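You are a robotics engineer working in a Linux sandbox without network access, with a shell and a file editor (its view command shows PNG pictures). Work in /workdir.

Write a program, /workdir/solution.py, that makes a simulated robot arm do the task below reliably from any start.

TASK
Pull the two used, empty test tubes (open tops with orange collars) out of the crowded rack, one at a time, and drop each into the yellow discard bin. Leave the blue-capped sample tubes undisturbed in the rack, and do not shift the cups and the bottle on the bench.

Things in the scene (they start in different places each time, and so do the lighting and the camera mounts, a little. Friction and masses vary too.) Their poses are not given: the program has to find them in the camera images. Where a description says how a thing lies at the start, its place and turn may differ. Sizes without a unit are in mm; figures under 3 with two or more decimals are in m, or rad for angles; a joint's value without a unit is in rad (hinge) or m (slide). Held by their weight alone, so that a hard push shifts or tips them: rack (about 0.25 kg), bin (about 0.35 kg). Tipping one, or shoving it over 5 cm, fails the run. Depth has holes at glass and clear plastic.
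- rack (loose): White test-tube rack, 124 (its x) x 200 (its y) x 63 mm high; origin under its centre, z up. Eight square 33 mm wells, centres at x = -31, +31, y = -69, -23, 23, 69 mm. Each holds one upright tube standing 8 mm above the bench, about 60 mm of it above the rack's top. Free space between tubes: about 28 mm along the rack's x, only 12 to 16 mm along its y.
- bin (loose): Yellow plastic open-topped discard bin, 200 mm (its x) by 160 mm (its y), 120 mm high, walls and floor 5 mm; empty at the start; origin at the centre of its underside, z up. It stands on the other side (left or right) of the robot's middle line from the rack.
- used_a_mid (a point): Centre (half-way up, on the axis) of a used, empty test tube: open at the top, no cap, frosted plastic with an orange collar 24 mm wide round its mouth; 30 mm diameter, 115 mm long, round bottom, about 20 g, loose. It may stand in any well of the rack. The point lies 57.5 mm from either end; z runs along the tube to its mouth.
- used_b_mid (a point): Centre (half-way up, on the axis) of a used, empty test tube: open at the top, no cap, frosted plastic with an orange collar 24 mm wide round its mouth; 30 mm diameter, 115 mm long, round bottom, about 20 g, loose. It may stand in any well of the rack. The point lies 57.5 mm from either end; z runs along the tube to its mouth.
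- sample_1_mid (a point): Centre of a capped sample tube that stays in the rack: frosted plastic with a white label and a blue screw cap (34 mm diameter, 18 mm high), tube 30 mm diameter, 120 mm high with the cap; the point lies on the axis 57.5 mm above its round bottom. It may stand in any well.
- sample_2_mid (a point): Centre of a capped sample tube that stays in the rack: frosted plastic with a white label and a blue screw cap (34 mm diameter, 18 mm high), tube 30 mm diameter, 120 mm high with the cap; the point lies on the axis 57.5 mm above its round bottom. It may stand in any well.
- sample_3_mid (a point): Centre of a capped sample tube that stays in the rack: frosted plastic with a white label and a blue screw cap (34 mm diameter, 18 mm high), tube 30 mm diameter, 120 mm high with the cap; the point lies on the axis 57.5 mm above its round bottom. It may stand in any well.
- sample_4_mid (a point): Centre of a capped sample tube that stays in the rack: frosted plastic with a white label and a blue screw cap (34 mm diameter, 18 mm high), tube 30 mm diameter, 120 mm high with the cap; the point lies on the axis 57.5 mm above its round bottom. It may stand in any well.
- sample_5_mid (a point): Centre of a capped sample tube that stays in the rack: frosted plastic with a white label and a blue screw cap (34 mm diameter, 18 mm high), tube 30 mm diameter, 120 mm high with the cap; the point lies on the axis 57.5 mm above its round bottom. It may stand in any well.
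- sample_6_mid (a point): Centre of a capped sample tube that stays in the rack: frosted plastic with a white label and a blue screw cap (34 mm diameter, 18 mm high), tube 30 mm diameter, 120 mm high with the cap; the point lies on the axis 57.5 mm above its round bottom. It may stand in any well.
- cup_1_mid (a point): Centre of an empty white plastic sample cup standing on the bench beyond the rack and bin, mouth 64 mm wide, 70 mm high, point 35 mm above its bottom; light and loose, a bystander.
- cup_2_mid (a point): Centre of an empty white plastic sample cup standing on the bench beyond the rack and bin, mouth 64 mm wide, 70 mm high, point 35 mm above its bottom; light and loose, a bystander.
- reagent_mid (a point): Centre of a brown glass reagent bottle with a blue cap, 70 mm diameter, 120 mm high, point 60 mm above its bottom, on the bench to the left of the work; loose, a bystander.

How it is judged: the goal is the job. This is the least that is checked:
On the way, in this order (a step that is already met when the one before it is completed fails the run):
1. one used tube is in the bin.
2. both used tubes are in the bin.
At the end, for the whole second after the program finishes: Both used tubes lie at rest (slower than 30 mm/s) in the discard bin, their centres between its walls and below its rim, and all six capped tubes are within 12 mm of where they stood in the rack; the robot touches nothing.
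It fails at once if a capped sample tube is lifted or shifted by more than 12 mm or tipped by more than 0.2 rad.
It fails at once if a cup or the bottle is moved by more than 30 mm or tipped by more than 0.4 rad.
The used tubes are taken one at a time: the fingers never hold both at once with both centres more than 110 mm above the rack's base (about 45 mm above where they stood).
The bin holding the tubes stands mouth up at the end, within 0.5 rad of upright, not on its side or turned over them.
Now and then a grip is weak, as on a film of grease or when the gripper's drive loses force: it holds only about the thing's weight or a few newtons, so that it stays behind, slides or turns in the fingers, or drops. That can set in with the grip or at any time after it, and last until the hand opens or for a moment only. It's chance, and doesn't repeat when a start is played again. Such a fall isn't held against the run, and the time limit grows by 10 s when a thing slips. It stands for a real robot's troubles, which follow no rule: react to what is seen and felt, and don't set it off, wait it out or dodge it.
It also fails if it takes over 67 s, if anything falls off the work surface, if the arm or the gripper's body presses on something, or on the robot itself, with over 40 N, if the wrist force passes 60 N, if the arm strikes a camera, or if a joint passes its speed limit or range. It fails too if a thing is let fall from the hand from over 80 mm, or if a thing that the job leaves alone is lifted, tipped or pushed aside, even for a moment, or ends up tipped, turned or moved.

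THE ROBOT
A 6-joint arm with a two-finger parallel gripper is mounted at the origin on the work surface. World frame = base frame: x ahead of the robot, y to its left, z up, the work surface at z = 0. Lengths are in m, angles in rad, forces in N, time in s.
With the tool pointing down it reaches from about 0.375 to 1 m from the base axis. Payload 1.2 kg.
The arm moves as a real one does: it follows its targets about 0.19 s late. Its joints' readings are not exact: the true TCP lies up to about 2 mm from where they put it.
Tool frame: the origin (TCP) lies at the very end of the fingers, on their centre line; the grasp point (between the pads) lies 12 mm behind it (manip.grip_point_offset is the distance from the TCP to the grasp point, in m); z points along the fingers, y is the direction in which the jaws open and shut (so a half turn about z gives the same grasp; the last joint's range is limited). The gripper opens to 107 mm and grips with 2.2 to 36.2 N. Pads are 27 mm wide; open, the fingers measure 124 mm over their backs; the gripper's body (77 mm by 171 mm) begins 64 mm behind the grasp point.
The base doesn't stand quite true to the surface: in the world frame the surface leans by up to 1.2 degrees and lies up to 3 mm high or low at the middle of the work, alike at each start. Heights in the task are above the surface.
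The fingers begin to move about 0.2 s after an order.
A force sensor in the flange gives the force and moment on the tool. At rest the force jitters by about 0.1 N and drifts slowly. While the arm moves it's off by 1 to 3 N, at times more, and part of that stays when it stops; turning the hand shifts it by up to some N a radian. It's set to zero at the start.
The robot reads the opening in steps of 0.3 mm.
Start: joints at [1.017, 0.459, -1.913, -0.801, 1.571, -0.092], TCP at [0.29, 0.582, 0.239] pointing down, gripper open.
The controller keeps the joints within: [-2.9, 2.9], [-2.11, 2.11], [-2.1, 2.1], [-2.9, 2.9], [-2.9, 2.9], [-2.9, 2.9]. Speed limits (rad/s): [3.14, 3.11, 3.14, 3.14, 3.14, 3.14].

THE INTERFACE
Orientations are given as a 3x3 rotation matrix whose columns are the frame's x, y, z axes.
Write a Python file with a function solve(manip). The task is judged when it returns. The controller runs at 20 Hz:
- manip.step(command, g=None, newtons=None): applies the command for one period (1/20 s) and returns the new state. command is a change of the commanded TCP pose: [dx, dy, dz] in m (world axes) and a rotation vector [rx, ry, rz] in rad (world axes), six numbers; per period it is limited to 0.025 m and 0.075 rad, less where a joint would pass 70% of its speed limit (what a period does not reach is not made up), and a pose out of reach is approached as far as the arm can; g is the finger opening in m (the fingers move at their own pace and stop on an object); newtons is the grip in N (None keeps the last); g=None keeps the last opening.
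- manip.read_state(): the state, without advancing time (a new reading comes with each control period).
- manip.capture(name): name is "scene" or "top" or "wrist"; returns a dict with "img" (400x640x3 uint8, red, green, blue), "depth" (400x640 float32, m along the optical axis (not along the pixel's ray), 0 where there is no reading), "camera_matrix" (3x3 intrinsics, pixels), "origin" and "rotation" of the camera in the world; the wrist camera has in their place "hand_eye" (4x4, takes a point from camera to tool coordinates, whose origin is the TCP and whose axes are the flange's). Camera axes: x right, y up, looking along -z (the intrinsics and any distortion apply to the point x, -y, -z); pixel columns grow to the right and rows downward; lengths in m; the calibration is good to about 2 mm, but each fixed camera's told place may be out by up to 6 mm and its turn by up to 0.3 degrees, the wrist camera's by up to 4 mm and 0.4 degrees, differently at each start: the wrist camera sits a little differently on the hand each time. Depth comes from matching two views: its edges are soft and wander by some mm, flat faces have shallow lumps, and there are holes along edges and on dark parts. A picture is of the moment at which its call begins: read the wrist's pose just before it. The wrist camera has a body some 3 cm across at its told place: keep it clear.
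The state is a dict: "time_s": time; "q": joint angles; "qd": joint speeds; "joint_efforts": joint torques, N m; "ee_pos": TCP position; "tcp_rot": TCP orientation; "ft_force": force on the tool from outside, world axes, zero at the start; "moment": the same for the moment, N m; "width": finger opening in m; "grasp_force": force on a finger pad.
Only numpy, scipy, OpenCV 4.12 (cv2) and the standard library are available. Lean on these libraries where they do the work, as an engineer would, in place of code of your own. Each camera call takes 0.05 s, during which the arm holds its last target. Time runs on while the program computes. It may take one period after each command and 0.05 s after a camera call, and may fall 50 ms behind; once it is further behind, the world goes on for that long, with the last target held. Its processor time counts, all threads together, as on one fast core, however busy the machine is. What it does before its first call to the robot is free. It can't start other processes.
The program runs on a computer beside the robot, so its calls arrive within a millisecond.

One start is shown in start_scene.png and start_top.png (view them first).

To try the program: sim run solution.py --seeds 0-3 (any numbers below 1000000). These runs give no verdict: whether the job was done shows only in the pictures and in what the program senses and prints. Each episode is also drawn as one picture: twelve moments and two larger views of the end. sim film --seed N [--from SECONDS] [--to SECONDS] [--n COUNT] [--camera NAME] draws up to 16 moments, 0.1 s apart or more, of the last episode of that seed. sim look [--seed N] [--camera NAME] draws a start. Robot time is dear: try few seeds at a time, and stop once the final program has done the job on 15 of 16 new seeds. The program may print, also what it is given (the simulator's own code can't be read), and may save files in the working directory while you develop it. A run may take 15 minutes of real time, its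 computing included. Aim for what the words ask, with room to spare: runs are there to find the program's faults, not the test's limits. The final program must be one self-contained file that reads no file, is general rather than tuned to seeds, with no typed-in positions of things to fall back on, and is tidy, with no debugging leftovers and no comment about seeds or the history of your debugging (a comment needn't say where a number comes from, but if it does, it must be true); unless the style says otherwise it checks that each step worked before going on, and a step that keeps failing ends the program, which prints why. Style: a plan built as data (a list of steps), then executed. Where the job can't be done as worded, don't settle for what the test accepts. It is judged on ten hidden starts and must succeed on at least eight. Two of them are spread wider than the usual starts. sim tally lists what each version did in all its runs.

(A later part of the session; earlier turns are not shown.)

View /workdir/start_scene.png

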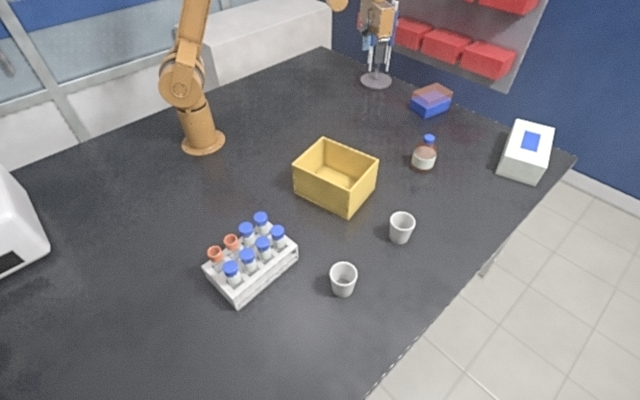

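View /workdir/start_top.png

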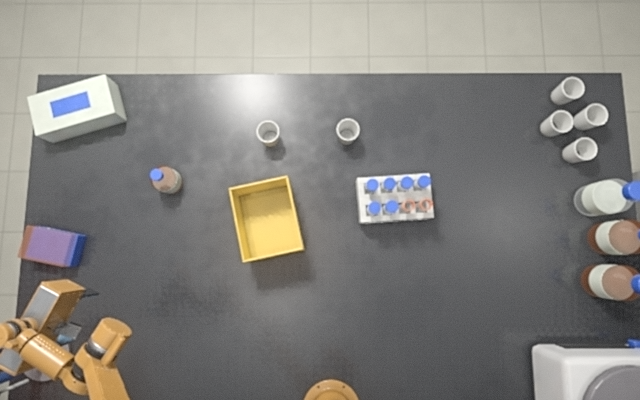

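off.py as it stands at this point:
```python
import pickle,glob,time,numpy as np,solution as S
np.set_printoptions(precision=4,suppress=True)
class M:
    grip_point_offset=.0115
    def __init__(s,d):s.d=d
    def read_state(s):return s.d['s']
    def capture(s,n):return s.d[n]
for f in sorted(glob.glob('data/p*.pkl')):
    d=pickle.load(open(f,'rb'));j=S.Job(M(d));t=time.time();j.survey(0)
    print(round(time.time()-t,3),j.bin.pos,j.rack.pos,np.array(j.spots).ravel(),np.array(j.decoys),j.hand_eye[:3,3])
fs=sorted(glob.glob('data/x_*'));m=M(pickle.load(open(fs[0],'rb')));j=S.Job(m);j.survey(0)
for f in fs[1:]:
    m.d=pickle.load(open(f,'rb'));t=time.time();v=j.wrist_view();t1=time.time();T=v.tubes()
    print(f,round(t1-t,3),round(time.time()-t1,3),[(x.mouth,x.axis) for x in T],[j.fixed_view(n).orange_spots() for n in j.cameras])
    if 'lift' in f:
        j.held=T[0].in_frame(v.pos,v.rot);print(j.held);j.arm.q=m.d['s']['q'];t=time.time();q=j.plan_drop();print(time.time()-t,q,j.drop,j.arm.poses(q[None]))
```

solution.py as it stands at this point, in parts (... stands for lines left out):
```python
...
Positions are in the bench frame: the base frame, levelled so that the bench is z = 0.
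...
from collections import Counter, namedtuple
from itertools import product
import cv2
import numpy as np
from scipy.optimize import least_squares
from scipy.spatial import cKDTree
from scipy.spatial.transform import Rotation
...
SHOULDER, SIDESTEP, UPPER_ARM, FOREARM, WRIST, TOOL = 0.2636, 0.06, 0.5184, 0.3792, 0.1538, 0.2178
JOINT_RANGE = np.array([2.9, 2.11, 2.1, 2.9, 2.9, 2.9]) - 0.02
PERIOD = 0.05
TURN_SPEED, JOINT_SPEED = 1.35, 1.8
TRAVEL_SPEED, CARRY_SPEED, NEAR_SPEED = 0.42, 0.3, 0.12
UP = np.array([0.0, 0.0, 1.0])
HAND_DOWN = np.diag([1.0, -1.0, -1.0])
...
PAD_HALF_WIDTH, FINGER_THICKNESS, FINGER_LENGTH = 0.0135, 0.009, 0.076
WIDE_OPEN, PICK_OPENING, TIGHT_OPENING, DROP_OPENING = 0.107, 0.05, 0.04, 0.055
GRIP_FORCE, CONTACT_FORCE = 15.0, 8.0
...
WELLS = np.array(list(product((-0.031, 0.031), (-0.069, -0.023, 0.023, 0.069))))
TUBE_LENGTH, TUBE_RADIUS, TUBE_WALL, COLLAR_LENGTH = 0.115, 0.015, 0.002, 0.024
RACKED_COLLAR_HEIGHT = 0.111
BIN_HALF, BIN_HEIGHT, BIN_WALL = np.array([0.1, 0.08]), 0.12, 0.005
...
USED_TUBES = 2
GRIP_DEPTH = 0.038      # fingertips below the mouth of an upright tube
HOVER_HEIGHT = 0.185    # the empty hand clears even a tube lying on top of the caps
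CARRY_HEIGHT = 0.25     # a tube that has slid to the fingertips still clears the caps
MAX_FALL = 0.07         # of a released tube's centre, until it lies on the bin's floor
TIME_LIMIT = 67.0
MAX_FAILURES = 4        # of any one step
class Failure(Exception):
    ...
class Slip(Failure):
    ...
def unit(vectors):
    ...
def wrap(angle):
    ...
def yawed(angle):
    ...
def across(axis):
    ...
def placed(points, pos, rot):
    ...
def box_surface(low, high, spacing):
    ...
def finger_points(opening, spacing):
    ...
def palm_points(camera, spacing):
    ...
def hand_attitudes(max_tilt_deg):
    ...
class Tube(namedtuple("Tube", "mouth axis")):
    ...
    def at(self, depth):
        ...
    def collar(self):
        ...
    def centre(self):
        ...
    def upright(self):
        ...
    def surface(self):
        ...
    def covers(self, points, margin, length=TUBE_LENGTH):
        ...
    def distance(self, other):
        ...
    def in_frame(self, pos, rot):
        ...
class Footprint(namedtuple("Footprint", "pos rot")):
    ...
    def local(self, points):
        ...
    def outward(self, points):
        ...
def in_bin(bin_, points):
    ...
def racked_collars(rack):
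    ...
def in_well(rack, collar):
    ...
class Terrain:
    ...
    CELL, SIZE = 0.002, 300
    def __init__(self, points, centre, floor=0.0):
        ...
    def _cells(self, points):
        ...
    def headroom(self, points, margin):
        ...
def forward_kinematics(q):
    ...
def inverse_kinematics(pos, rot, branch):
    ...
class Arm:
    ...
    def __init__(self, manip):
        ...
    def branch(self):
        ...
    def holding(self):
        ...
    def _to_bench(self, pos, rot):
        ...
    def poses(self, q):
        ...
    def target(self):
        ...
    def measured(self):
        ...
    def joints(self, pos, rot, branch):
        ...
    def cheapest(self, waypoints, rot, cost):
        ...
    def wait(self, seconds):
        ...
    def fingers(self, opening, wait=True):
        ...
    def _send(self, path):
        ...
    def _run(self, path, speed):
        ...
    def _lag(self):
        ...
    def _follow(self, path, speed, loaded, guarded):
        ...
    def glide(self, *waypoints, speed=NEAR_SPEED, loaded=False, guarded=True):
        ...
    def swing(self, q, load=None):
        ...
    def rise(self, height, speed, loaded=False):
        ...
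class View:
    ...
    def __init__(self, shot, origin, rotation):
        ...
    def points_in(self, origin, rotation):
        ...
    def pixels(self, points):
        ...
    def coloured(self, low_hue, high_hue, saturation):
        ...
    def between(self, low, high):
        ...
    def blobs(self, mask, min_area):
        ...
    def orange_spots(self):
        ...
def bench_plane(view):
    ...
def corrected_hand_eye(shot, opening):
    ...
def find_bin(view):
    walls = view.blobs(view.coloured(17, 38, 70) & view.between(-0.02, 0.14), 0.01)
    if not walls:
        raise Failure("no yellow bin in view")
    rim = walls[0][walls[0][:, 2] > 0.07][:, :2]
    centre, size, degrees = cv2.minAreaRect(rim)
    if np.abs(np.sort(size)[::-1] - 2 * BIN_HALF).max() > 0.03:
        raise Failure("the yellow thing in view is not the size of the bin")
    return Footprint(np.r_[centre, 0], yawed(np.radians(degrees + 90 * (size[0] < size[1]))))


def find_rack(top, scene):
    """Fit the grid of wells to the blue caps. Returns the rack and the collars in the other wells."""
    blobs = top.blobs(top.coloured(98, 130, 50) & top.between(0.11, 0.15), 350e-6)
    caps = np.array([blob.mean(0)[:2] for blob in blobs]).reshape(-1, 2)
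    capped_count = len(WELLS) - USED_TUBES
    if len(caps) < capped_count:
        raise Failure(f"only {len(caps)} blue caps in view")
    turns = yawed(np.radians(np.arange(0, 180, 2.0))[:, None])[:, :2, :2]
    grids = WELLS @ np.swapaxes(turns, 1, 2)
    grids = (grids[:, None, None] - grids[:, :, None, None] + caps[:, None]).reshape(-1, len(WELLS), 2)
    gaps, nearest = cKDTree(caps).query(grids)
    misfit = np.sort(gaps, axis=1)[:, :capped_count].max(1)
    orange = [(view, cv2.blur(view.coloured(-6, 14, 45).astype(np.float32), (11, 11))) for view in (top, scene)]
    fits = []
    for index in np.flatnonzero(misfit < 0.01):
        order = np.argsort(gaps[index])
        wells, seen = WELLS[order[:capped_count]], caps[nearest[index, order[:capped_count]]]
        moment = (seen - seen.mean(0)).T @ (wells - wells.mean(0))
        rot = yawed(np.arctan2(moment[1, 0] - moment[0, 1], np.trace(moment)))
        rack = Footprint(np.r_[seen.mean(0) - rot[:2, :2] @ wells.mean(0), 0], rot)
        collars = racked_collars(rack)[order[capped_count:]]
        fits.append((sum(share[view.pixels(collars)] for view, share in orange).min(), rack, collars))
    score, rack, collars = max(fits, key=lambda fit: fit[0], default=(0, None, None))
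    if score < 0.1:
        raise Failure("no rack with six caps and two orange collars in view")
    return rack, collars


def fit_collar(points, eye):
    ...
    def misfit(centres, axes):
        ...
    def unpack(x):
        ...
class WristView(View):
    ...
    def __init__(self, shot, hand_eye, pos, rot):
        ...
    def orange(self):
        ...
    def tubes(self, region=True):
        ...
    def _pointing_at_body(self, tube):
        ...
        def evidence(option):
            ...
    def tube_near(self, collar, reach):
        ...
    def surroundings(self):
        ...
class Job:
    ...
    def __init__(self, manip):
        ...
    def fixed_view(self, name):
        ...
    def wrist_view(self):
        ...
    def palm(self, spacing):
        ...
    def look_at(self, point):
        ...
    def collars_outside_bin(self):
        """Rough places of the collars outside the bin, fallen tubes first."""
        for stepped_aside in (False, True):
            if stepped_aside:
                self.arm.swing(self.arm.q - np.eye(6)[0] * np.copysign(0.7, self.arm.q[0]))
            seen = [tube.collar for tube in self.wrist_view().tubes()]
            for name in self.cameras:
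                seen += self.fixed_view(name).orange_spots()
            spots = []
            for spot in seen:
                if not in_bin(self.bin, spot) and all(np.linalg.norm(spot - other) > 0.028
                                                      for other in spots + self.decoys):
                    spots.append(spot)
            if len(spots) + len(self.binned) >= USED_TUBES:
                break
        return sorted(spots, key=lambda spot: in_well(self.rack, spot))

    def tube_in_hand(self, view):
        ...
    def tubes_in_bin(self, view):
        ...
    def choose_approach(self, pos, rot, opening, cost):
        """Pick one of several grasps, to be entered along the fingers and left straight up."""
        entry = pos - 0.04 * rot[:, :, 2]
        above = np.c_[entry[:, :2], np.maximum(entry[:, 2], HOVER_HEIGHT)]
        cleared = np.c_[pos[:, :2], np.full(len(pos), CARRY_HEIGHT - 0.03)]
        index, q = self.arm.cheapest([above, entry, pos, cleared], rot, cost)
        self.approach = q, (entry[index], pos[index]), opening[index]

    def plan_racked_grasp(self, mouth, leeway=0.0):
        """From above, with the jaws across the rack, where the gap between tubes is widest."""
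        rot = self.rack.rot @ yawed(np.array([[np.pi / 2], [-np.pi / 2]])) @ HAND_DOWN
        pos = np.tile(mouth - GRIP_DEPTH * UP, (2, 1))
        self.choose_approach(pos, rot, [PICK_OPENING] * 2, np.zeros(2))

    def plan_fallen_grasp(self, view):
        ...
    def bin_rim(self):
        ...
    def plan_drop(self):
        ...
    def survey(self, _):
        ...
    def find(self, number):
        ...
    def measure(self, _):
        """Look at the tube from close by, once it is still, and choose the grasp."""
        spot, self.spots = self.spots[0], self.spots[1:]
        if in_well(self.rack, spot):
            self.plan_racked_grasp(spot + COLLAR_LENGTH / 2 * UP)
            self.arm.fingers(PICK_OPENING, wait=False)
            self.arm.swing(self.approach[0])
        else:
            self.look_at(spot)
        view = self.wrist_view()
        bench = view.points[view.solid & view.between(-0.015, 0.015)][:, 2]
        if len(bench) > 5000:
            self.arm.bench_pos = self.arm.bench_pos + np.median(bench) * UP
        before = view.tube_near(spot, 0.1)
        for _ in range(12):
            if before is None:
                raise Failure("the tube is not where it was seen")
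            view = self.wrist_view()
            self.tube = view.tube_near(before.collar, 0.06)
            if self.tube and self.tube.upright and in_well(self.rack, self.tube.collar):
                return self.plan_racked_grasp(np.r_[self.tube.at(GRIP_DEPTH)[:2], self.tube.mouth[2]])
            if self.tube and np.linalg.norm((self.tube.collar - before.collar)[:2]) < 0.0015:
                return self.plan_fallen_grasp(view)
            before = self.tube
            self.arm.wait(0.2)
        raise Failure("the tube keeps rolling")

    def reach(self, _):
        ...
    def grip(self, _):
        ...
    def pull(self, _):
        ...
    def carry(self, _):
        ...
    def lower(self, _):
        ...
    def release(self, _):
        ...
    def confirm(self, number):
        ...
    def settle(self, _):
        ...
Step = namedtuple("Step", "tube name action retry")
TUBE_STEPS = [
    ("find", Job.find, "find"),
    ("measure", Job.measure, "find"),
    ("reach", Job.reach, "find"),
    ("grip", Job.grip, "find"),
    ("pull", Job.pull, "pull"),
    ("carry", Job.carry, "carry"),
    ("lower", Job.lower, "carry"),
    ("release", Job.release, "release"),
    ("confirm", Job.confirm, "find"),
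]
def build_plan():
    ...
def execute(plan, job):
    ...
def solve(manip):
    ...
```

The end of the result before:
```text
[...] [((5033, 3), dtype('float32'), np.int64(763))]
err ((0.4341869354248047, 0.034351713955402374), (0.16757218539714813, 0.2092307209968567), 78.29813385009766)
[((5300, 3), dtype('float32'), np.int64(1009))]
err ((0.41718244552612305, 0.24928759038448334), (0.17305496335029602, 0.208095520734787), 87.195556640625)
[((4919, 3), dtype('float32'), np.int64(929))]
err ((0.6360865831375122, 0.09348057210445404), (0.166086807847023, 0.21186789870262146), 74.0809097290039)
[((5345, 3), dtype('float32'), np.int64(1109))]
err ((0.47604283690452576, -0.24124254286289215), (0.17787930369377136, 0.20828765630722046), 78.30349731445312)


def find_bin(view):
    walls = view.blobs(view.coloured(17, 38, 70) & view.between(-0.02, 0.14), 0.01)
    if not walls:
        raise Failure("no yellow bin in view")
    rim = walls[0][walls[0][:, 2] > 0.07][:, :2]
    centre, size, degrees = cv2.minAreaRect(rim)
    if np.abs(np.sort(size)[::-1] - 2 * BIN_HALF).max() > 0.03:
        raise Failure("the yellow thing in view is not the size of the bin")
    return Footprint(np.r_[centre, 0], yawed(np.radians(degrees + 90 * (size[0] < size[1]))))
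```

```bash
cd /workdir; python3 - <<'E'
s=open('solution.py').read()
old=s[s.index("    rim = walls[0][walls[0][:, 2] > 0.07]"):s.index("def find_rack")]
new='''    rim = walls[0][walls[0][:, 2] > 0.08]
    if len(rim) < 100:
        raise Failure("the yellow thing in view is not as high as the bin")
    centre, size, degrees = cv2.minAreaRect(rim[:, :2].copy())

    def footprint(x):
        return Footprint(np.r_[x[:2], 0], yawed(x[2]))

    def off_wall(x):
        return (np.abs(footprint(x).local(rim)[:, :2]) - BIN_HALF + BIN_WALL / 2).max(1)

    fit = least_squares(off_wall, [*centre, np.radians(degrees + 90 * (size[0] < size[1]))],
                        loss="soft_l1", f_scale=0.002, max_nfev=15)
    if np.median(np.abs(fit.fun)) > 0.008:
        raise Failure("the yellow thing in view is not the shape of the bin")
    return footprint(fit.x)


'''
open('solution.py','w').write(s.replace(old,new))
E
python3 off.py
```

```text
0.083 [ 0.6513 -0.1313  0.    ] [0.5208 0.1442 0.    ] [0.5664 0.2046 0.111  0.5357 0.07   0.111 ] [] [ 0.0773 -0.0056 -0.1572]
0.067 [ 0.6681 -0.1695  0.    ] [0.6536 0.0799 0.    ] [0.692  0.076  0.111  0.5841 0.0499 0.111 ] [] [ 0.0764 -0.0062 -0.1554]
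0.071 [0.4325 0.0356 0.    ] [ 0.6183 -0.1626  0.    ] [ 0.6766 -0.2107  0.111   0.5803 -0.1557  0.111 ] [] [ 0.0742 -0.005  -0.1558]
0.065 [0.4173 0.2438 0.    ] [ 0.6114 -0.2383  0.    ] [ 0.649  -0.2469  0.111   0.6106 -0.3139  0.111 ] [] [ 0.0761 -0.0022 -0.157 ]
0.079 [0.6275 0.0934 0.    ] [ 0.4727 -0.1813  0.    ] [ 0.5037 -0.2503  0.111   0.4417 -0.1583  0.111 ] [] [ 0.0718 -0.0058 -0.1583]
0.065 [ 0.4729 -0.233   0.    ] [0.4619 0.2095 0.    ] [0.4924 0.1859 0.111  0.4296 0.1411 0.111 ] [] [ 0.0736 -0.005  -0.1596]
data/x_01_rack.pk 0.004 0.053 [(array([ 0.5065, -0.2518,  0.1248]), array([-0.0285,  0.0247, -0.9993])), (array([ 0.4441, -0.1597,  0.1253]), array([-0.0154, -0.0572, -0.9982]))] [[], [array([ 0.4425, -0.1638,  0.1128], dtype=float32), array([ 0.5045, -0.2545,  0.1125], dtype=float32)]]
data/x_02_hover.pk 0.005 0.05 [(array([ 0.5067, -0.252 ,  0.1238]), array([-0.0087,  0.0173, -0.9998])), (array([ 0.4444, -0.16  ,  0.1242]), array([-0.0142, -0.0301, -0.9994]))] [[], [array([ 0.5049, -0.254 ,  0.1121], dtype=float32), array([ 0.4535, -0.1663,  0.1125], dtype=float32)]]
data/x_03_down.pk 0.005 0.045 [(array([ 0.4445, -0.16  ,  0.1238]), array([ 0.0022, -0.0191, -0.9998])), (array([ 0.5069, -0.2522,  0.123 ]), array([-0.0001,  0.0048, -1.    ]))] [[], [array([ 0.5091, -0.2538,  0.1132], dtype=float32)]]
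data/x_04_grip.pk 0.003 0.044 [(array([ 0.4418, -0.1601,  0.1237]), array([ 0.0149, -0.0146, -0.9998])), (array([ 0.5069, -0.2522,  0.1232]), array([-0.0033,  0.0156, -0.9999]))] [[array([ 0.5111, -0.2728,  0.0925], dtype=float32)], [array([ 0.5088, -0.254 ,  0.1122], dtype=float32)]]
data/x_05_lift.pk 0.004 0.075 [(array([ 0.4397, -0.1596,  0.2904]), array([ 0.0227, -0.0134, -0.9997])), (array([ 0.506 , -0.252 ,  0.1244]), array([-0.0255,  0.0321, -0.9992]))] [[], [array([ 0.505 , -0.2548,  0.1118], dtype=float32)]]
Tube(mouth=array([ 0.0043,  0.0003, -0.0451]), axis=array([ 0.0099, -0.0122,  0.9999]))
0.13021302223205566 [ 0.1498  0.7842 -1.1631  2.5059 -1.2283 -2.2527] [0.615  0.0807 0.0845] (array([[0.615 , 0.0807, 0.25  ]]), array([[[ 0.6409, -0.7071,  0.2988],
        [-0.6409, -0.7071, -0.2988],
        [ 0.4226, -0.    , -0.9063]]]))
data/x_06_overbin.pk 0.002 0.027 [(array([0.6292, 0.089 , 0.292 ]), array([ 0.0187, -0.0093, -0.9998]))] [[], [array([ 0.5044, -0.2546,  0.1127], dtype=float32)]]
data/x_07_inbin.pk 0.003 0.024 [(array([0.631 , 0.0895, 0.1366]), array([ 0.0128, -0.014 , -0.9998]))] [[], [array([ 0.5052, -0.2551,  0.1121], dtype=float32), array([0.6208, 0.0857, 0.1286], dtype=float32)]]
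data/x_08_open.pk 0.002 0.024 [(array([0.6363, 0.0897, 0.1213]), array([-0.025 , -0.0162, -0.9996]))] [[], [array([ 0.506 , -0.2547,  0.1126], dtype=float32), array([0.6272, 0.0937, 0.1113], dtype=float32)]]
data/x_09_after.pk 0.004 0.034 [(array([0.635 , 0.0896, 0.122 ]), array([-0.0053, -0.0447, -0.999 ]))] [[array([ 0.5097, -0.2794,  0.0698], dtype=float32)], [array([ 0.5063, -0.255 ,  0.1135], dtype=float32), array([0.6323, 0.09  , 0.1096], dtype=float32)]]
data/x_10_after.pk 0.003 0.035 [(array([0.6323, 0.0894, 0.122 ]), array([ 0.0289, -0.0395, -0.9988]))] [[], [array([ 0.5037, -0.2548,  0.1132], dtype=float32), array([0.6351, 0.0867, 0.1098], dtype=float32)]]
data/x_11_after.pk 0.002 0.036 [(array([0.6345, 0.0896, 0.1218]), array([-0.0154, -0.0351, -0.9993]))] [[], [array([ 0.5047, -0.2553,  0.1133], dtype=float32), array([0.6339, 0.087 , 0.1096], dtype=float32)]]
data/x_12_after.pk 0.003 0.033 [(array([0.6332, 0.0895, 0.122 ]), array([ 0.0124, -0.038 , -0.9992]))] [[], [array([ 0.505 , -0.2552,  0.1126], dtype=float32), array([0.6332, 0.0869, 0.1086], dtype=float32)]]
data/x_13_after.pk 0.004 0.033 [(array([0.6339, 0.0896, 0.122 ]), array([-0.0003, -0.0351, -0.9994]))] [[array([ 0.5085, -0.274 ,  0.0869], dtype=float32)], [array([ 0.5054, -0.2549,  0.1132], dtype=float32), array([0.632 , 0.0891, 0.11  ], dtype=float32)]]
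```

```bash
cd /workdir; python3 - <<'E'
s=open('solution.py').read()
s=s.replace("np.r_[self.tube.at(GRIP_DEPTH)[:2], self.tube.mouth[2]])","self.tube.collar)")
s=s.replace("self.plan_racked_grasp(spot + COLLAR_LENGTH / 2 * UP)","self.plan_racked_grasp(spot)")
s=s.replace("def plan_racked_grasp(self, mouth, leeway=0.0):","def plan_racked_grasp(self, collar):")
s=s.replace("np.tile(mouth - GRIP_DEPTH * UP, (2, 1))","np.tile(collar + (COLLAR_LENGTH / 2 - GRIP_DEPTH) * UP, (2, 1))")
s=s.replace("if len(spots) + len(self.binned) >= USED_TUBES:","if spots:")
open('solution.py','w').write(s)
E
cat > tail.py <<'E'

# ---- development wrapper
import pickle, time, os
np.set_printoptions(precision=3, suppress=True, linewidth=200)
class Spy:
    def __init__(s,m): s.m=m; s.grip_point_offset=m.grip_point_offset; s.log=[]; s.shots=[]; s.name=''; s.drop_at=None; s.g=None
    def read_state(s): return s.m.read_state()
    def capture(s,n):
        st=s.m.read_state(); c=s.m.capture(n); s.shots.append((s.name,n,st,c)); return c
    def step(s,c,g=None,n=None):
        if g is not None: s.g=g
        if s.drop_at is not None and s.drop_at(s.m.read_state()):
            s.drop_at=None; s.seq=[0.036,0.036,0.036,0.036,0.036,0.0]; print('   INJECT at',s.m.read_state()['ee_pos'])
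        if getattr(s,'seq',None): g=s.seq.pop(0)
        st=s.m.step(c,g,n); s.log.append((s.name,st))
        if s.seq_blind(): st=dict(st,width=0.0297)
        return st
    def seq_blind(s): return bool(getattr(s,'seq',None))
def things(job,shot):
    v=View(shot,*job.cameras['top'])
    caps=np.array([b.mean(0) for b in v.blobs(v.coloured(98,130,50)&v.between(.1,.15),350e-6)])
    cups=np.array([b.mean(0) for b in v.blobs((v.saturation<40)&(v.value>130)&v.between(.03,.085)&(np.linalg.norm(v.points-job.rack.pos,axis=-1)>.135),400e-6)]).reshape(-1,3)
    return caps,cups,find_bin(v).pos
def solve(manip):
    cv2.setNumThreads(1)
    spy=Spy(manip); job=Job(spy); done=set()
    def wrapped(st):
        def act(j,n):
            spy.name=f'{n}{st.name}'; t=j.arm.state['time_s']; k=len(spy.log)
            if st.name=='carry' and FAULT is not None and n in FAULT_TUBES and n not in done:
                done.add(n); p0=j.arm.state['ee_pos'].copy(); rng=np.random.default_rng(int(p0[0]*1e3)+n+SALT)
                d=np.linalg.norm((p0-j.bin.pos)[:2]); f=rng.uniform(*FAULT)*max(d-.1,.02)
                spy.drop_at=lambda s:np.linalg.norm((s['ee_pos']-p0)[:2])>=f
            try: return st.action(j,n)
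            finally:
                L=[s for _,s in spy.log[k:]]; F=np.array([s['ft_force'] for s in L]) if L else np.zeros((1,3))
                ex=''
                if st.name in('reach','grip','pull','carry') and j.held is not None: ex=f'held {j.held.mouth} {j.held.axis} gf {min([s["grasp_force"] for s in L],default=0):.1f}'
                if st.name=='measure' and j.tube is not None: ex=f'tube {j.tube.mouth} {j.tube.axis} q {j.approach[0] if j.approach else None}'
                if st.name=='lower': ex=f'centre {j.arm.target()[0]+j.arm.target()[1]@j.held.centre} q {j.arm.q}'
                if st.name=='confirm': ex=str([(j.bin.local(t.centre),t.axis) for t in j.binned])
                if st.name=='survey': ex=f'rack {j.rack.pos} bin {j.bin.pos} {np.array(j.spots).ravel()}'
                if st.name=='find': ex=str(j.spots)
                if VERBOSE or st.name in('survey','confirm','lower'): print(f'  {t:5.1f} {spy.name:9s} dF {np.linalg.norm(F-F[0],axis=1).max():.1f} {ex}')
        return st._replace(action=act)
    try:
        execute([wrapped(s) for s in build_plan()],job)
        a=job.tubes_in_bin(job.wrist_view()); job.arm.wait(.9); b=job.tubes_in_bin(job.wrist_view())
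        print('  EVAL in bin',len(a),len(b),'moved mm',[round(1e3*min([np.linalg.norm(t.collar-u.collar) for u in b],default=9),1) for t in a])
        job.arm.rise(.25,.2); q=job.arm.q.copy(); q[0]=.95; job.arm.swing(q)
        A=things(job,spy.shots[0][3]); B=things(job,manip.capture('top'))
        print('  EVAL caps mm',1e3*cKDTree(B[0][:,:2]).query(A[0][:,:2])[0].round(4),'cups',1e3*cKDTree(B[1][:,:2]).query(A[1][:,:2])[0].round(4),'bin',1e3*np.linalg.norm(A[2]-B[2]).round(4))
    finally:
        tag='data/r%04d'%(job.rack.pos[0]*1e4)
        keep=[(a,b,c,dict(d,depth=(d['depth']*1e4).clip(0,65535).astype('u2'))) for a,b,c,d in spy.shots][:48]
        pickle.dump((spy.log,keep),open(tag+'.pk','wb')); print('  saved',tag)
E
cat > mk.sh <<'E'
#!/bin/bash
# mk.sh FAULT TUBES VERBOSE SALT
( cat solution.py tail.py; echo "FAULT=$1; FAULT_TUBES=$2; VERBOSE=$3; SALT=${4:-0}" ) > dev.py
E
chmod +x mk.sh; ./mk.sh None "()" 1; sim run dev.py --seeds 0-2
```

```text
seed 0: ran (48.39 s, 0.14 s of it while the program computed)
  peaks (forces smoothed over 0.04 s; joint_speed as a share of its limit): {'wrist_N': 1.25, 'joint_speed': 0.4}
  printed:
        0.0 0survey   dF 0.0 rack [0.654 0.08  0.   ] bin [ 0.668 -0.169  0.   ] [0.692 0.076 0.111 0.585 0.05  0.111]
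        0.0 1find     dF 0.0 [array([0.692, 0.076, 0.111]), array([0.585, 0.05 , 0.111])]
        0.0 1measure  dF 3.8 tube [0.688 0.077 0.124] [ 0.006  0.024 -1.   ] q [ 0.022  0.596 -1.827 -0.84   1.577 -0.811]
        2.5 1reach    dF 1.6 held [-0.     0.001 -0.036] [ 0.015 -0.02   1.   ] gf 0.0
        4.8 1grip     dF 0.6 held [-0.    -0.    -0.037] [ 0.011 -0.002  1.   ] gf 0.0
        5.2 1pull     dF 1.6 held [ 0.    -0.    -0.038] [ 0.005 -0.01   1.   ] gf 15.0
        7.0 1carry    dF 4.1 held [ 0.    -0.    -0.037] [0.009 0.012 1.   ] gf 15.0
        8.7 1lower    dF 1.9 centre [ 0.644 -0.173  0.074] q [-0.205  0.774 -1.731 -0.615  1.143 -0.924]
       11.1 1release  dF 1.7 
       12.9 1confirm  dF 4.8 [(array([-0.005,  0.017,  0.022]), array([-0.713, -0.701,  0.026]))]
       14.2 2find     dF 0.0 [array([0.585, 0.05 , 0.111])]
       14.2 2measure  dF 14.6 tube [0.582 0.05  0.126] [-0.017 -0.034 -0.999] q [-0.022  0.899 -1.169  2.656 -1.577 -0.855]
       19.0 2reach    dF 1.2 held [-0.001 -0.    -0.037] [ 0.021 -0.003  1.   ] gf 0.0
       21.9 2grip     dF 0.3 held [-0.001 -0.    -0.036] [0.018 0.008 1.   ] gf 0.0
       22.4 2pull     dF 2.7 held [-0.001 -0.    -0.037] [ 0.021 -0.013  1.   ] gf 15.0
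       24.7 2carry    dF 5.0 held [-0.001 -0.    -0.036] [ 0.017 -0.011  1.   ] gf 15.0
       26.8 2lower    dF 2.0 centre [ 0.693 -0.166  0.075] q [-0.426  0.987 -1.153  2.166 -1.895 -0.619]
       30.3 2release  dF 2.2 
       32.6 2confirm  dF 9.5 [(array([ 0.018, -0.06 ,  0.022]), array([0.991, 0.135, 0.011])), (array([-0.005,  0.016,  0.021]), array([-0.715, -0.699,  0.004]))]
       34.9 2settle   dF 0.5 
    Done after 43.0 s: both used tubes are in the bin.
      EVAL in bin 2 2 moved mm [np.float64(0.3), np.float64(0.5)]
      EVAL caps mm [0.6 0.4 0.4 0.2 0.6 0.9 0.4] cups [1.1 3.2 1.3 0.7 1.1 3.2] bin 0.2
      saved data/r6538
seed 1: stopped at 67.00 s: out of time (67.0 s, 0.17 s of it while the program computed)
  peaks (forces smoothed over 0.04 s; joint_speed as a share of its limit): {'wrist_N': 1.23, 'joint_speed': 0.47}
  printed:
        0.0 0survey   dF 0.0 rack [ 0.611 -0.238  0.   ] bin [0.417 0.243 0.   ] [ 0.649 -0.247  0.111  0.611 -0.314  0.111]
        0.0 1find     dF 0.0 [array([ 0.649, -0.247,  0.111]), array([ 0.611, -0.314,  0.111])]
        0.0 1measure  dF 8.9 tube [ 0.655 -0.254  0.126] [ 0.003 -0.045 -0.999] q [-0.458  0.612 -1.797 -0.826  1.573  0.699]
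        3.3 1reach    dF 1.5 held [-0.    -0.    -0.036] [0.015 0.016 1.   ] gf 0.0
        5.3 1grip     dF 0.5 held [-0.    -0.    -0.037] [0.009 0.001 1.   ] gf 0.0
        5.8 1pull     dF 3.0 held [-0.    -0.    -0.037] [0.018 0.007 1.   ] gf 15.0
        7.5 1carry    dF 6.3 held [-0.    -0.    -0.036] [0.015 0.002 1.   ] gf 15.0
       10.3 1lower    dF 2.6 centre [0.417 0.264 0.074] q [ 0.288  0.592 -2.076 -0.55   1.884  0.46 ]
       12.8 1release  dF 2.8 
       14.6 1confirm  dF 8.5 [(array([-0.026, -0.012,  0.019]), array([-0.962,  0.273,  0.031]))]
       17.0 2find     dF 0.0 [array([ 0.611, -0.314,  0.111])]
       17.0 2measure  dF 6.5 tube [ 0.617 -0.322  0.126] [ 0.015 -0.029 -0.999] q [-0.568  0.603 -1.816 -0.836  1.572  0.589]
       19.5 2reach    dF 1.7 held [ 0.     0.    -0.036] [0.009 0.005 1.   ] gf 0.0
       21.5 2grip     dF 0.4 held [ 0.    -0.    -0.037] [0.009 0.004 1.   ] gf 0.0
       21.9 2pull     dF 2.5 held [ 0.    -0.    -0.037] [0.008 0.002 1.   ] gf 15.0
       23.7 2carry    dF 8.3 held [ 0.    -0.    -0.036] [ 0.013 -0.005  1.   ] gf 15.0
       26.6 2lower    dF 1.7 centre [0.416 0.224 0.074] q [ 0.279  0.584 -2.058 -0.47   1.738  0.225]
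       29.1 2release  dF 1.7 
       30.9 2confirm  dF 9.1 [(array([-0.024,  0.05 ,  0.019]), array([-0.931,  0.364,  0.026])), (array([-0.031, -0.047,  0.019]), array([-0.991,  0.13 ,  0.042]))]
       33.4 2settle   dF 0.5 
    65.1 s, tube 2, settle: the tubes are still moving
       65.1 2settle   dF 0.3 
    65.5 s, tube 2, settle: the tubes are still moving
       65.5 2settle   dF 0.3 
    65.8 s, tube 2, settle: the tubes are still moving
       65.8 2settle   dF 0.3 
    66.2 s, tube 2, settle: the tubes are still moving
    Stopped: the step 'settle' keeps failing (the tubes are still moving).
      saved data/r6113
seed 2: ran (49.65 s, 0.15 s of it while the program computed)
  peaks (forces smoothed over 0.04 s; joint_speed as a share of its limit): {'wrist_N': 1.24, 'joint_speed': 0.37}
  printed:
        0.0 0survey   dF 0.0 rack [0.521 0.144 0.   ] bin [ 0.651 -0.132  0.   ] [0.566 0.205 0.111 0.536 0.07  0.111]
        0.0 1find     dF 0.0 [array([0.566, 0.205, 0.111]), array([0.536, 0.07 , 0.111])]
        0.0 1measure  dF 5.0 tube [0.561 0.206 0.125] [-0.013 -0.028 -1.   ] q [ 0.244  0.919 -1.12   2.679 -1.579 -1.104]
        4.9 1reach    dF 1.7 held [-0.    -0.001 -0.037] [0.017 0.001 1.   ] gf 0.0
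        8.8 1grip     dF 0.4 held [-0.    -0.    -0.037] [0.018 0.    1.   ] gf 0.0
        9.2 1pull     dF 1.7 held [-0.    -0.    -0.035] [ 0.013 -0.004  1.   ] gf 1.9
       11.4 1carry    dF 3.5 held [-0.    -0.    -0.035] [0.009 0.006 1.   ] gf 15.0
       13.9 1lower    dF 1.7 centre [ 0.681 -0.119  0.073] q [-0.453  1.069 -1.082  2.346 -2.146 -1.171]
       17.4 1release  dF 2.9 
       19.7 1confirm  dF 1.9 [(array([-0.016, -0.002,  0.021]), array([ 0.756,  0.655, -0.002]))]
       21.8 2find     dF 0.0 [array([0.536, 0.07 , 0.111])]
       21.8 2measure  dF 2.0 tube [0.531 0.071 0.124] [-0.015 -0.041 -0.999] q [ 0.015  0.81  -1.361  2.549 -1.578 -1.333]
       23.6 2reach    dF 1.6 held [-0.    -0.001 -0.037] [ 0.013 -0.006  1.   ] gf 0.0
       26.5 2grip     dF 0.4 held [-0.    -0.    -0.037] [ 0.02  -0.002  1.   ] gf 0.0
       27.0 2pull     dF 1.9 held [-0.    -0.    -0.038] [ 0.015 -0.001  1.   ] gf 15.0
       29.3 2carry    dF 2.6 held [-0.    -0.001 -0.037] [0.014 0.008 1.   ] gf 15.0
       31.2 2lower    dF 2.1 centre [ 0.633 -0.105  0.074] q [-0.437  0.991 -1.25   2.287 -2.063 -1.173]
       34.8 2release  dF 1.6 
       37.0 2confirm  dF 2.8 [(array([-0.017, -0.001,  0.02 ]), array([ 0.777,  0.63 , -0.005])), (array([0.041, 0.002, 0.02 ]), array([ 0.702,  0.712, -0.009]))]
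       39.0 2settle   dF 0.7 
    Done after 43.3 s: both used tubes are in the bin.
      EVAL in bin 2 2 moved mm [np.float64(0.2), np.float64(0.2)]
      EVAL caps mm [0.1 0.9 0.2 1.3 0.3 0.9 0.2] cups [0.2 1.4 2.4 0.7 1.4 9.1] bin 0.7
      saved data/r5209
seed 0 drawn, picture: /workdir/pics/film_11_0.png
seed 1 drawn, picture: /workdir/pics/film_11_1.png
seed 2 drawn, picture: /workdir/pics/film_11_2.png
3 run
```

View /workdir/pics/film_11_1.png

```bash
cd /workdir; cat > rd.py <<'E'
import pickle,numpy as np,cv2,solution as S
np.set_printoptions(precision=4,suppress=True,linewidth=200)
class M:
    grip_point_offset=.0115
    def __init__(s,shots):s.shots=shots;s.i=0
    def read_state(s):return s.shots[s.i][2]
    def capture(s,n):
        a,b,c,d=s.shots[s.i];assert b==n,(b,n);s.i=min(s.i+1,len(s.shots)-1);return dict(d,depth=d['depth'].astype('f4')*1e-4)
def load(tag):
    log,shots=pickle.load(open(f'data/{tag}.pk','rb'));m=M(shots);j=S.Job(m);j.survey(0);return log,shots,m,j
E
cat > a1.py <<'E'
from rd import *
for tag in('r6113','r6538'):
  log,shots,m,j=load(tag);before=None;ims=[]
  for i,s in enumerate(shots):
    if s[0]=='2settle' and s[1]=='wrist':
        m.i=i;v=j.wrist_view();o=cv2.medianBlur((v.orange()|~v.valid).astype('u1'),5)
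        n=0
        if before is not None:
            n=cv2.erode(o^before,np.ones((4,4))).sum()
            ims.append(np.hstack([s[3]['img'][...,::-1],np.dstack([o,before,o])*255]))
        before=o
        print(round(s[2]['time_s'],1),n,sorted([tuple(t.centre.round(4).tolist()) for t in j.tubes_in_bin(v)]))
  if tag=='r6113':cv2.imwrite('a.png',np.vstack(ims[2:4]))
log,shots,m,j=load('r5209')
for n,s in log:
    if 5.5<s['time_s']<11.5: print(n,round(s['time_s'],2),s['ee_pos'],abs(s['qd']).max().round(4),round(s['grasp_force'],1),round(s['width'],4))
E
python3 a1.py
```

View /workdir/a.png

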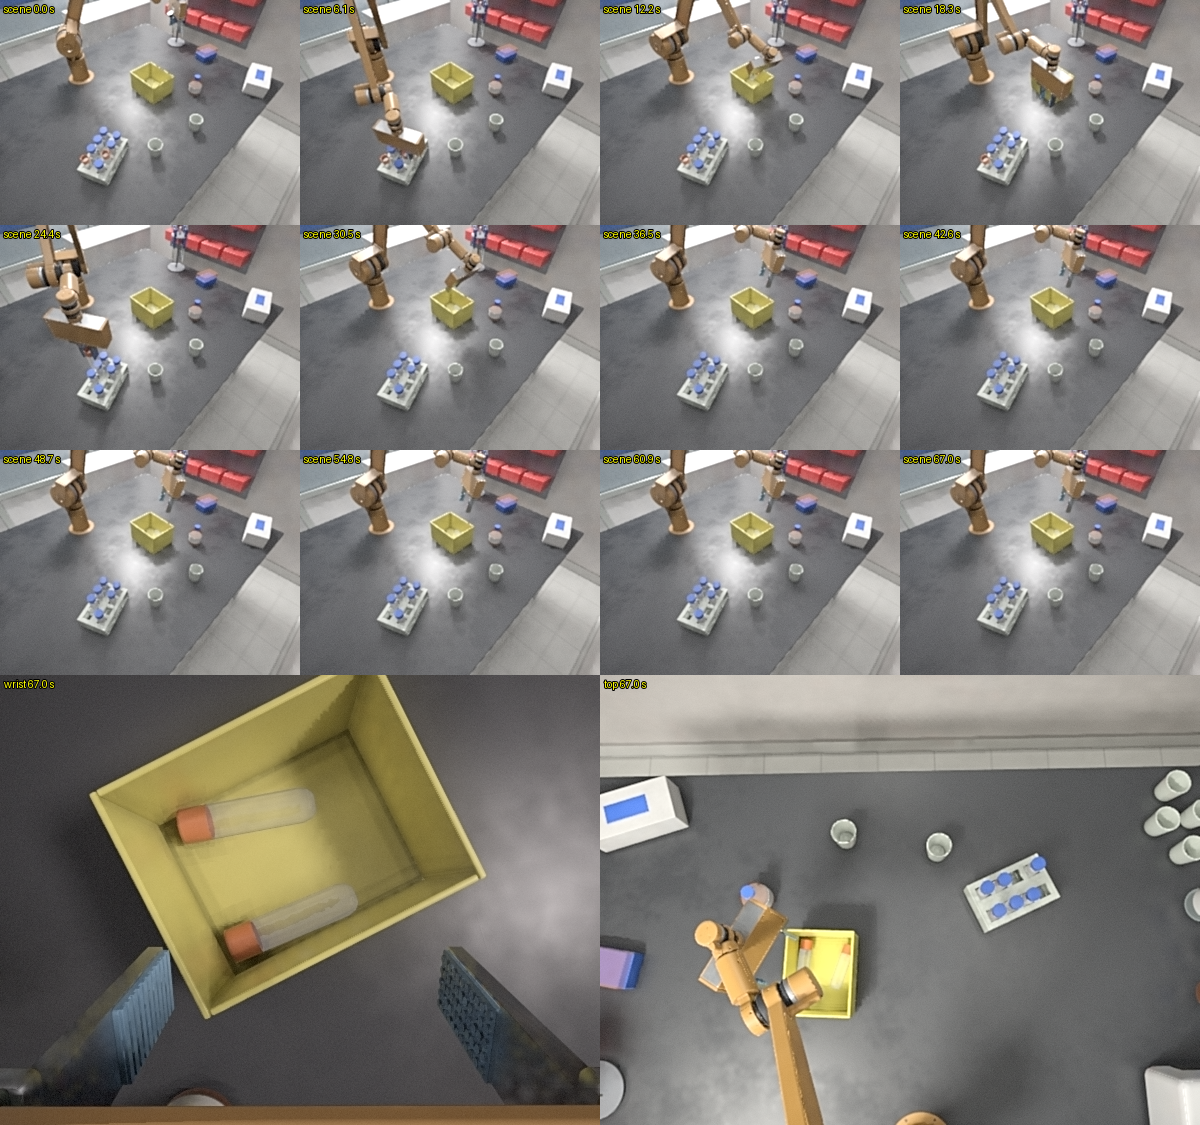

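```text
33.8 0 [(0.4379, 0.193, 0.0244), (0.4496, 0.2882, 0.0234)]
34.3 13 [(0.4377, 0.1911, 0.0235), (0.4496, 0.2888, 0.0237)]
34.9 22 [(0.4379, 0.1903, 0.0233), (0.4493, 0.2889, 0.0241)]
35.4 31 [(0.4374, 0.1908, 0.0251), (0.4498, 0.2904, 0.0232)]
36.0 7 [(0.4373, 0.1902, 0.0239), (0.4493, 0.2891, 0.0235)]
36.5 17 [(0.4379, 0.1907, 0.0231), (0.449, 0.2884, 0.0244)]
37.1 17 [(0.4376, 0.1917, 0.0238), (0.4499, 0.2888, 0.0236)]
37.6 16 [(0.4375, 0.1916, 0.024), (0.4495, 0.2899, 0.0248)]
38.2 25 [(0.4376, 0.1913, 0.0239), (0.4498, 0.2886, 0.023)]
38.7 20 [(0.437, 0.1902, 0.0243), (0.4499, 0.2895, 0.0237)]
39.3 38 [(0.4375, 0.1919, 0.0248), (0.4497, 0.2899, 0.0234)]
39.8 41 [(0.4374, 0.1897, 0.0239), (0.4496, 0.2907, 0.0242)]
40.4 12 [(0.4377, 0.1914, 0.0246), (0.4498, 0.2901, 0.0232)]
40.9 5 [(0.4377, 0.192, 0.0247), (0.4495, 0.2887, 0.0238)]
41.5 14 [(0.4375, 0.1918, 0.0245), (0.45, 0.2909, 0.0236)]
42.0 11 [(0.4381, 0.1914, 0.0242), (0.4496, 0.2893, 0.0232)]
42.6 15 [(0.4371, 0.1905, 0.0244), (0.4498, 0.2891, 0.0235)]
43.1 32 [(0.4375, 0.1907, 0.0243), (0.4497, 0.2889, 0.0228)]
43.7 42 [(0.4369, 0.1906, 0.0251), (0.4497, 0.2894, 0.0236)]
44.2 50 [(0.4375, 0.1916, 0.0242), (0.4497, 0.2889, 0.023)]
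44.8 26 [(0.4378, 0.1915, 0.0229), (0.4495, 0.2888, 0.0235)]
45.3 17 [(0.4378, 0.192, 0.0245), (0.4497, 0.2894, 0.0233)]
45.9 3 [(0.4378, 0.1913, 0.024), (0.4497, 0.2892, 0.0232)]
46.4 28 [(0.4378, 0.1917, 0.0235), (0.4496, 0.2895, 0.0239)]
47.0 79 [(0.4375, 0.1912, 0.0246), (0.4498, 0.288, 0.0231)]
47.5 42 [(0.4377, 0.1907, 0.0239), (0.4495, 0.2884, 0.0229), (0.4667, 0.296, 0.0374)]
48.1 9 [(0.4375, 0.1915, 0.0244), (0.4497, 0.2888, 0.0241)]
48.6 20 [(0.4383, 0.1928, 0.0243), (0.4497, 0.2895, 0.0229)]
49.2 34 [(0.437, 0.1916, 0.0243), (0.4498, 0.2885, 0.0236)]
49.7 58 [(0.4378, 0.1909, 0.0244), (0.4497, 0.2893, 0.0234)]
50.3 43 [(0.4379, 0.19, 0.023), (0.4497, 0.2895, 0.0237), (0.4676, 0.2945, 0.0366)]
35.9 0 [(0.662, -0.1555, 0.0202), (0.6935, -0.2275, 0.0204)]
36.4 3 [(0.6622, -0.1554, 0.0191), (0.6934, -0.2273, 0.0204)]
37.0 7 [(0.6608, -0.1547, 0.0207), (0.6935, -0.2272, 0.0198)]
37.5 16 [(0.6611, -0.1546, 0.0202), (0.6939, -0.2279, 0.0205)]
38.1 6 [(0.6609, -0.1546, 0.0199), (0.6932, -0.227, 0.0199)]
38.6 2 [(0.6608, -0.1544, 0.0198), (0.6938, -0.2267, 0.0197)]
39.2 9 [(0.662, -0.1554, 0.0197), (0.6938, -0.2271, 0.0199)]
39.7 9 [(0.6624, -0.1559, 0.0195), (0.6939, -0.2271, 0.0201)]
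40.3 9 [(0.6612, -0.1549, 0.0194), (0.6936, -0.2274, 0.02)]
40.8 3 [(0.6623, -0.1561, 0.0208), (0.6933, -0.2263, 0.0199)]
41.4 3 [(0.6622, -0.1558, 0.02), (0.6933, -0.2275, 0.021)]
41.9 1 [(0.6615, -0.1549, 0.0195), (0.6934, -0.2263, 0.0203)]
42.5 12 [(0.6616, -0.1551, 0.0192), (0.6935, -0.2267, 0.0204)]
43.0 0 [(0.6609, -0.1546, 0.0194), (0.6936, -0.228, 0.0196)]
43.1 4 [(0.6624, -0.1553, 0.0191), (0.6937, -0.2274, 0.0202)]
44.0 6 [(0.6607, -0.1543, 0.02), (0.6934, -0.2259, 0.0199)]
1reach 5.55 [0.5626 0.204  0.1899] 0.0028 0.0 0.0501
1reach 5.6 [0.5625 0.204  0.1899] 0.0027 0.0 0.0501
1reach 5.65 [0.5625 0.2041 0.1899] 0.0013 0.0 0.0501
1reach 5.7 [0.5625 0.2041 0.1899] 0.0017 0.0 0.0501
1reach 5.75 [0.5625 0.2041 0.1899] 0.0012 0.0 0.0501
1reach 5.8 [0.5625 0.2041 0.19  ] 0.0009 0.0 0.0501
1reach 5.85 [0.5625 0.2041 0.19  ] 0.0013 0.0 0.0501
1reach 5.9 [0.5624 0.2041 0.19  ] 0.0012 0.0 0.0501
1reach 5.95 [0.5624 0.2041 0.19  ] 0.0009 0.0 0.0501
1reach 6.0 [0.5625 0.2042 0.1899] 0.0065 0.0 0.0501
1reach 6.05 [0.5625 0.2042 0.1898] 0.0179 0.0 0.0501
1reach 6.1 [0.5626 0.2042 0.1894] 0.0436 0.0 0.0501
1reach 6.15 [0.5626 0.2042 0.1883] 0.0755 0.0 0.0501
1reach 6.2 [0.5627 0.2043 0.1859] 0.1123 0.0 0.0501
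1reach 6.25 [0.5627 0.2043 0.1824] 0.1404 0.0 0.0501
1reach 6.3 [0.5626 0.2043 0.1778] 0.1636 0.0 0.0501
1reach 6.35 [0.5625 0.2043 0.1725] 0.1753 0.0 0.0501
1reach 6.4 [0.5624 0.2043 0.1668] 0.1818 0.0 0.0501
1reach 6.45 [0.5623 0.2044 0.161 ] 0.1894 0.0 0.0501
1reach 6.5 [0.5622 0.2044 0.1552] 0.1892 0.0 0.0501
1reach 6.55 [0.5621 0.2044 0.1495] 0.1866 0.0 0.0501
1reach 6.6 [0.5621 0.2045 0.1438] 0.1872 0.0 0.0501
1reach 6.65 [0.562  0.2045 0.1381] 0.1855 0.0 0.0501
1reach 6.7 [0.562  0.2045 0.1324] 0.187 0.0 0.0501
1reach 6.75 [0.562  0.2046 0.1267] 0.1842 0.0 0.0501
1reach 6.8 [0.562  0.2046 0.121 ] 0.1819 0.0 0.0501
1reach 6.85 [0.5619 0.2047 0.1153] 0.1762 0.0 0.0501
1reach 6.9 [0.5618 0.2047 0.1099] 0.1567 0.0 0.0501
1reach 6.95 [0.5617 0.2047 0.1048] 0.1366 0.0 0.0501
1reach 7.0 [0.5616 0.2047 0.1005] 0.1091 0.0 0.0501
1reach 7.05 [0.5615 0.2047 0.0972] 0.0814 0.0 0.0501
1reach 7.1 [0.5615 0.2047 0.095 ] 0.0553 0.0 0.0501
1reach 7.15 [0.5615 0.2047 0.0937] 0.0354 0.0 0.0501
1reach 7.2 [0.5616 0.2048 0.093 ] 0.0198 0.0 0.0501
1reach 7.25 [0.5617 0.2048 0.0928] 0.0093 0.0 0.0501
1reach 7.3 [0.5618 0.2048 0.0927] 0.0056 0.0 0.0501
1reach 7.35 [0.5618 0.2048 0.0927] 0.0014 0.0 0.0501
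1reach 7.4 [0.5618 0.2049 0.0927] 0.0023 0.0 0.0501
1reach 7.45 [0.5618 0.2048 0.0926] 0.0012 0.0 0.0501
1reach 7.5 [0.5618 0.2048 0.0925] 0.0028 0.0 0.0501
1reach 7.55 [0.5618 0.2048 0.0924] 0.0024 0.0 0.0501
1reach 7.6 [0.5617 0.2048 0.0923] 0.0025 0.0 0.0501
1reach 7.65 [0.5617 0.2048 0.0923] 0.0019 0.0 0.0501
1reach 7.7 [0.5617 0.2048 0.0922] 0.0007 0.0 0.0501
1reach 7.75 [0.5617 0.2048 0.0922] 0.0008 0.0 0.0501
1reach 7.8 [0.5617 0.2048 0.0922] 0.0013 0.0 0.0501
1reach 7.85 [0.5617 0.2048 0.0921] 0.0009 0.0 0.0501
1reach 7.95 [0.5617 0.2048 0.0921] 0.0007 0.0 0.0501
1reach 8.0 [0.5617 0.2048 0.0921] 0.0044 0.0 0.0501
1reach 8.05 [0.5617 0.2048 0.0919] 0.0142 0.0 0.0501
1reach 8.1 [0.562  0.2049 0.0918] 0.0185 0.0 0.0501
1reach 8.15 [0.5621 0.2049 0.0918] 0.0145 0.0 0.0501
1reach 8.2 [0.5623 0.205  0.0918] 0.0088 0.0 0.0501
1reach 8.25 [0.5624 0.205  0.0919] 0.0054 0.0 0.0501
1reach 8.3 [0.5624 0.205  0.0919] 0.0039 0.0 0.0501
1reach 8.35 [0.5625 0.2049 0.092 ] 0.005 0.0 0.0501
1reach 8.4 [0.5625 0.2049 0.092 ] 0.0031 0.0 0.0501
1reach 8.45 [0.5626 0.2048 0.092 ] 0.0029 0.0 0.0501
1reach 8.5 [0.5626 0.2047 0.092 ] 0.0022 0.0 0.0501
1reach 8.55 [0.5626 0.2047 0.092 ] 0.0032 0.0 0.0501
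1reach 8.6 [0.5627 0.2047 0.092 ] 0.0018 0.0 0.0501
1reach 8.65 [0.5627 0.2046 0.092 ] 0.0014 0.0 0.0501
1reach 8.7 [0.5627 0.2046 0.0921] 0.001 0.0 0.0501
1reach 8.75 [0.5627 0.2046 0.0921] 0.0014 0.0 0.0501
1grip 8.8 [0.5627 0.2046 0.0921] 0.0005 0.0 0.0501
1grip 8.85 [0.5627 0.2046 0.0921] 0.0007 0.0 0.0501
1grip 8.9 [0.5627 0.2046 0.0921] 0.0007 0.0 0.0501
1grip 8.95 [0.5627 0.2046 0.0921] 0.0012 0.0 0.0501
1grip 9.0 [0.5627 0.2046 0.0921] 0.0008 0.0 0.0455
1grip 9.05 [0.5627 0.2046 0.0921] 0.0005 0.0 0.0372
1grip 9.1 [0.5627 0.2046 0.0921] 0.0052 15.0 0.0297
1grip 9.15 [0.5627 0.2046 0.0921] 0.0004 15.0 0.0297
1pull 9.25 [0.5627 0.2046 0.0921] 0.0024 15.0 0.0297
1pull 9.3 [0.5627 0.2046 0.0921] 0.0012 15.0 0.0297
1pull 9.35 [0.5627 0.2046 0.0921] 0.0087 15.0 0.0297
1pull 9.4 [0.5626 0.2045 0.0922] 0.022 15.0 0.0297
1pull 9.45 [0.5624 0.2045 0.0928] 0.0461 8.4 0.0297
1pull 9.5 [0.5623 0.2044 0.0944] 0.0823 1.9 0.03
1pull 9.55 [0.5623 0.2044 0.0975] 0.12 15.0 0.0297
1pull 9.6 [0.5624 0.2044 0.1022] 0.1616 15.0 0.0297
1pull 9.65 [0.5626 0.2044 0.1081] 0.1889 15.0 0.0297
1pull 9.7 [0.5628 0.2044 0.1149] 0.2083 15.0 0.0297
1pull 9.75 [0.563  0.2044 0.1222] 0.22 15.0 0.0297
1pull 9.8 [0.5632 0.2044 0.1296] 0.2308 15.0 0.0297
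1pull 9.85 [0.5634 0.2043 0.137 ] 0.2377 15.0 0.0297
1pull 9.9 [0.5634 0.2043 0.1444] 0.2422 15.0 0.0297
1pull 9.95 [0.5635 0.2042 0.1517] 0.2448 15.0 0.0297
1pull 10.0 [0.5635 0.2042 0.159 ] 0.2492 15.0 0.0297
1pull 10.05 [0.5635 0.2041 0.1662] 0.2533 15.0 0.0297
1pull 10.1 [0.5636 0.2041 0.1735] 0.2587 15.0 0.0297
1pull 10.15 [0.5636 0.204  0.1809] 0.2601 15.0 0.0297
1pull 10.2 [0.5637 0.204  0.1882] 0.2604 15.0 0.0297
1pull 10.25 [0.5637 0.2039 0.1956] 0.2692 15.0 0.0297
1pull 10.3 [0.5638 0.2039 0.2029] 0.2693 15.0 0.0297
1pull 10.35 [0.5638 0.2038 0.2103] 0.2728 15.0 0.0297
1pull 10.4 [0.5639 0.2038 0.2177] 0.2741 15.0 0.0297
1pull 10.45 [0.564  0.2037 0.225 ] 0.2714 15.0 0.0297
1pull 10.5 [0.564  0.2037 0.232 ] 0.2546 15.0 0.0297
1pull 10.55 [0.5641 0.2036 0.2385] 0.2279 15.0 0.0297
1pull 10.6 [0.5642 0.2036 0.2439] 0.1805 15.0 0.0297
1pull 10.65 [0.5642 0.2036 0.2481] 0.1318 15.0 0.0297
1pull 10.7 [0.5642 0.2036 0.251 ] 0.0868 15.0 0.0297
1pull 10.75 [0.5641 0.2035 0.2527] 0.0577 15.0 0.0297
1pull 10.8 [0.564  0.2035 0.2535] 0.0333 15.0 0.0297
1pull 10.85 [0.564  0.2035 0.2539] 0.0203 15.0 0.0297
1pull 10.9 [0.564  0.2035 0.2541] 0.0103 15.0 0.0297
1pull 10.95 [0.5639 0.2035 0.2543] 0.0089 15.0 0.0297
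1pull 11.0 [0.5639 0.2035 0.2543] 0.0052 15.0 0.0297
1pull 11.05 [0.5639 0.2035 0.2544] 0.0028 15.0 0.0297
1pull 11.1 [0.5639 0.2035 0.2545] 0.0028 15.0 0.0297
1pull 11.15 [0.564  0.2035 0.2547] 0.0032 15.0 0.0297
1pull 11.2 [0.564  0.2035 0.2547] 0.0028 15.0 0.0297
1pull 11.25 [0.564  0.2035 0.2548] 0.0019 15.0 0.0297
1pull 11.3 [0.564  0.2035 0.2549] 0.0016 15.0 0.0297
1pull 11.35 [0.564  0.2035 0.2549] 0.0014 15.0 0.0297
1pull 11.4 [0.564  0.2035 0.2549] 0.0012 15.0 0.0297
1pull 11.45 [0.564  0.2035 0.2549] 0.0008 15.0 0.0297
```

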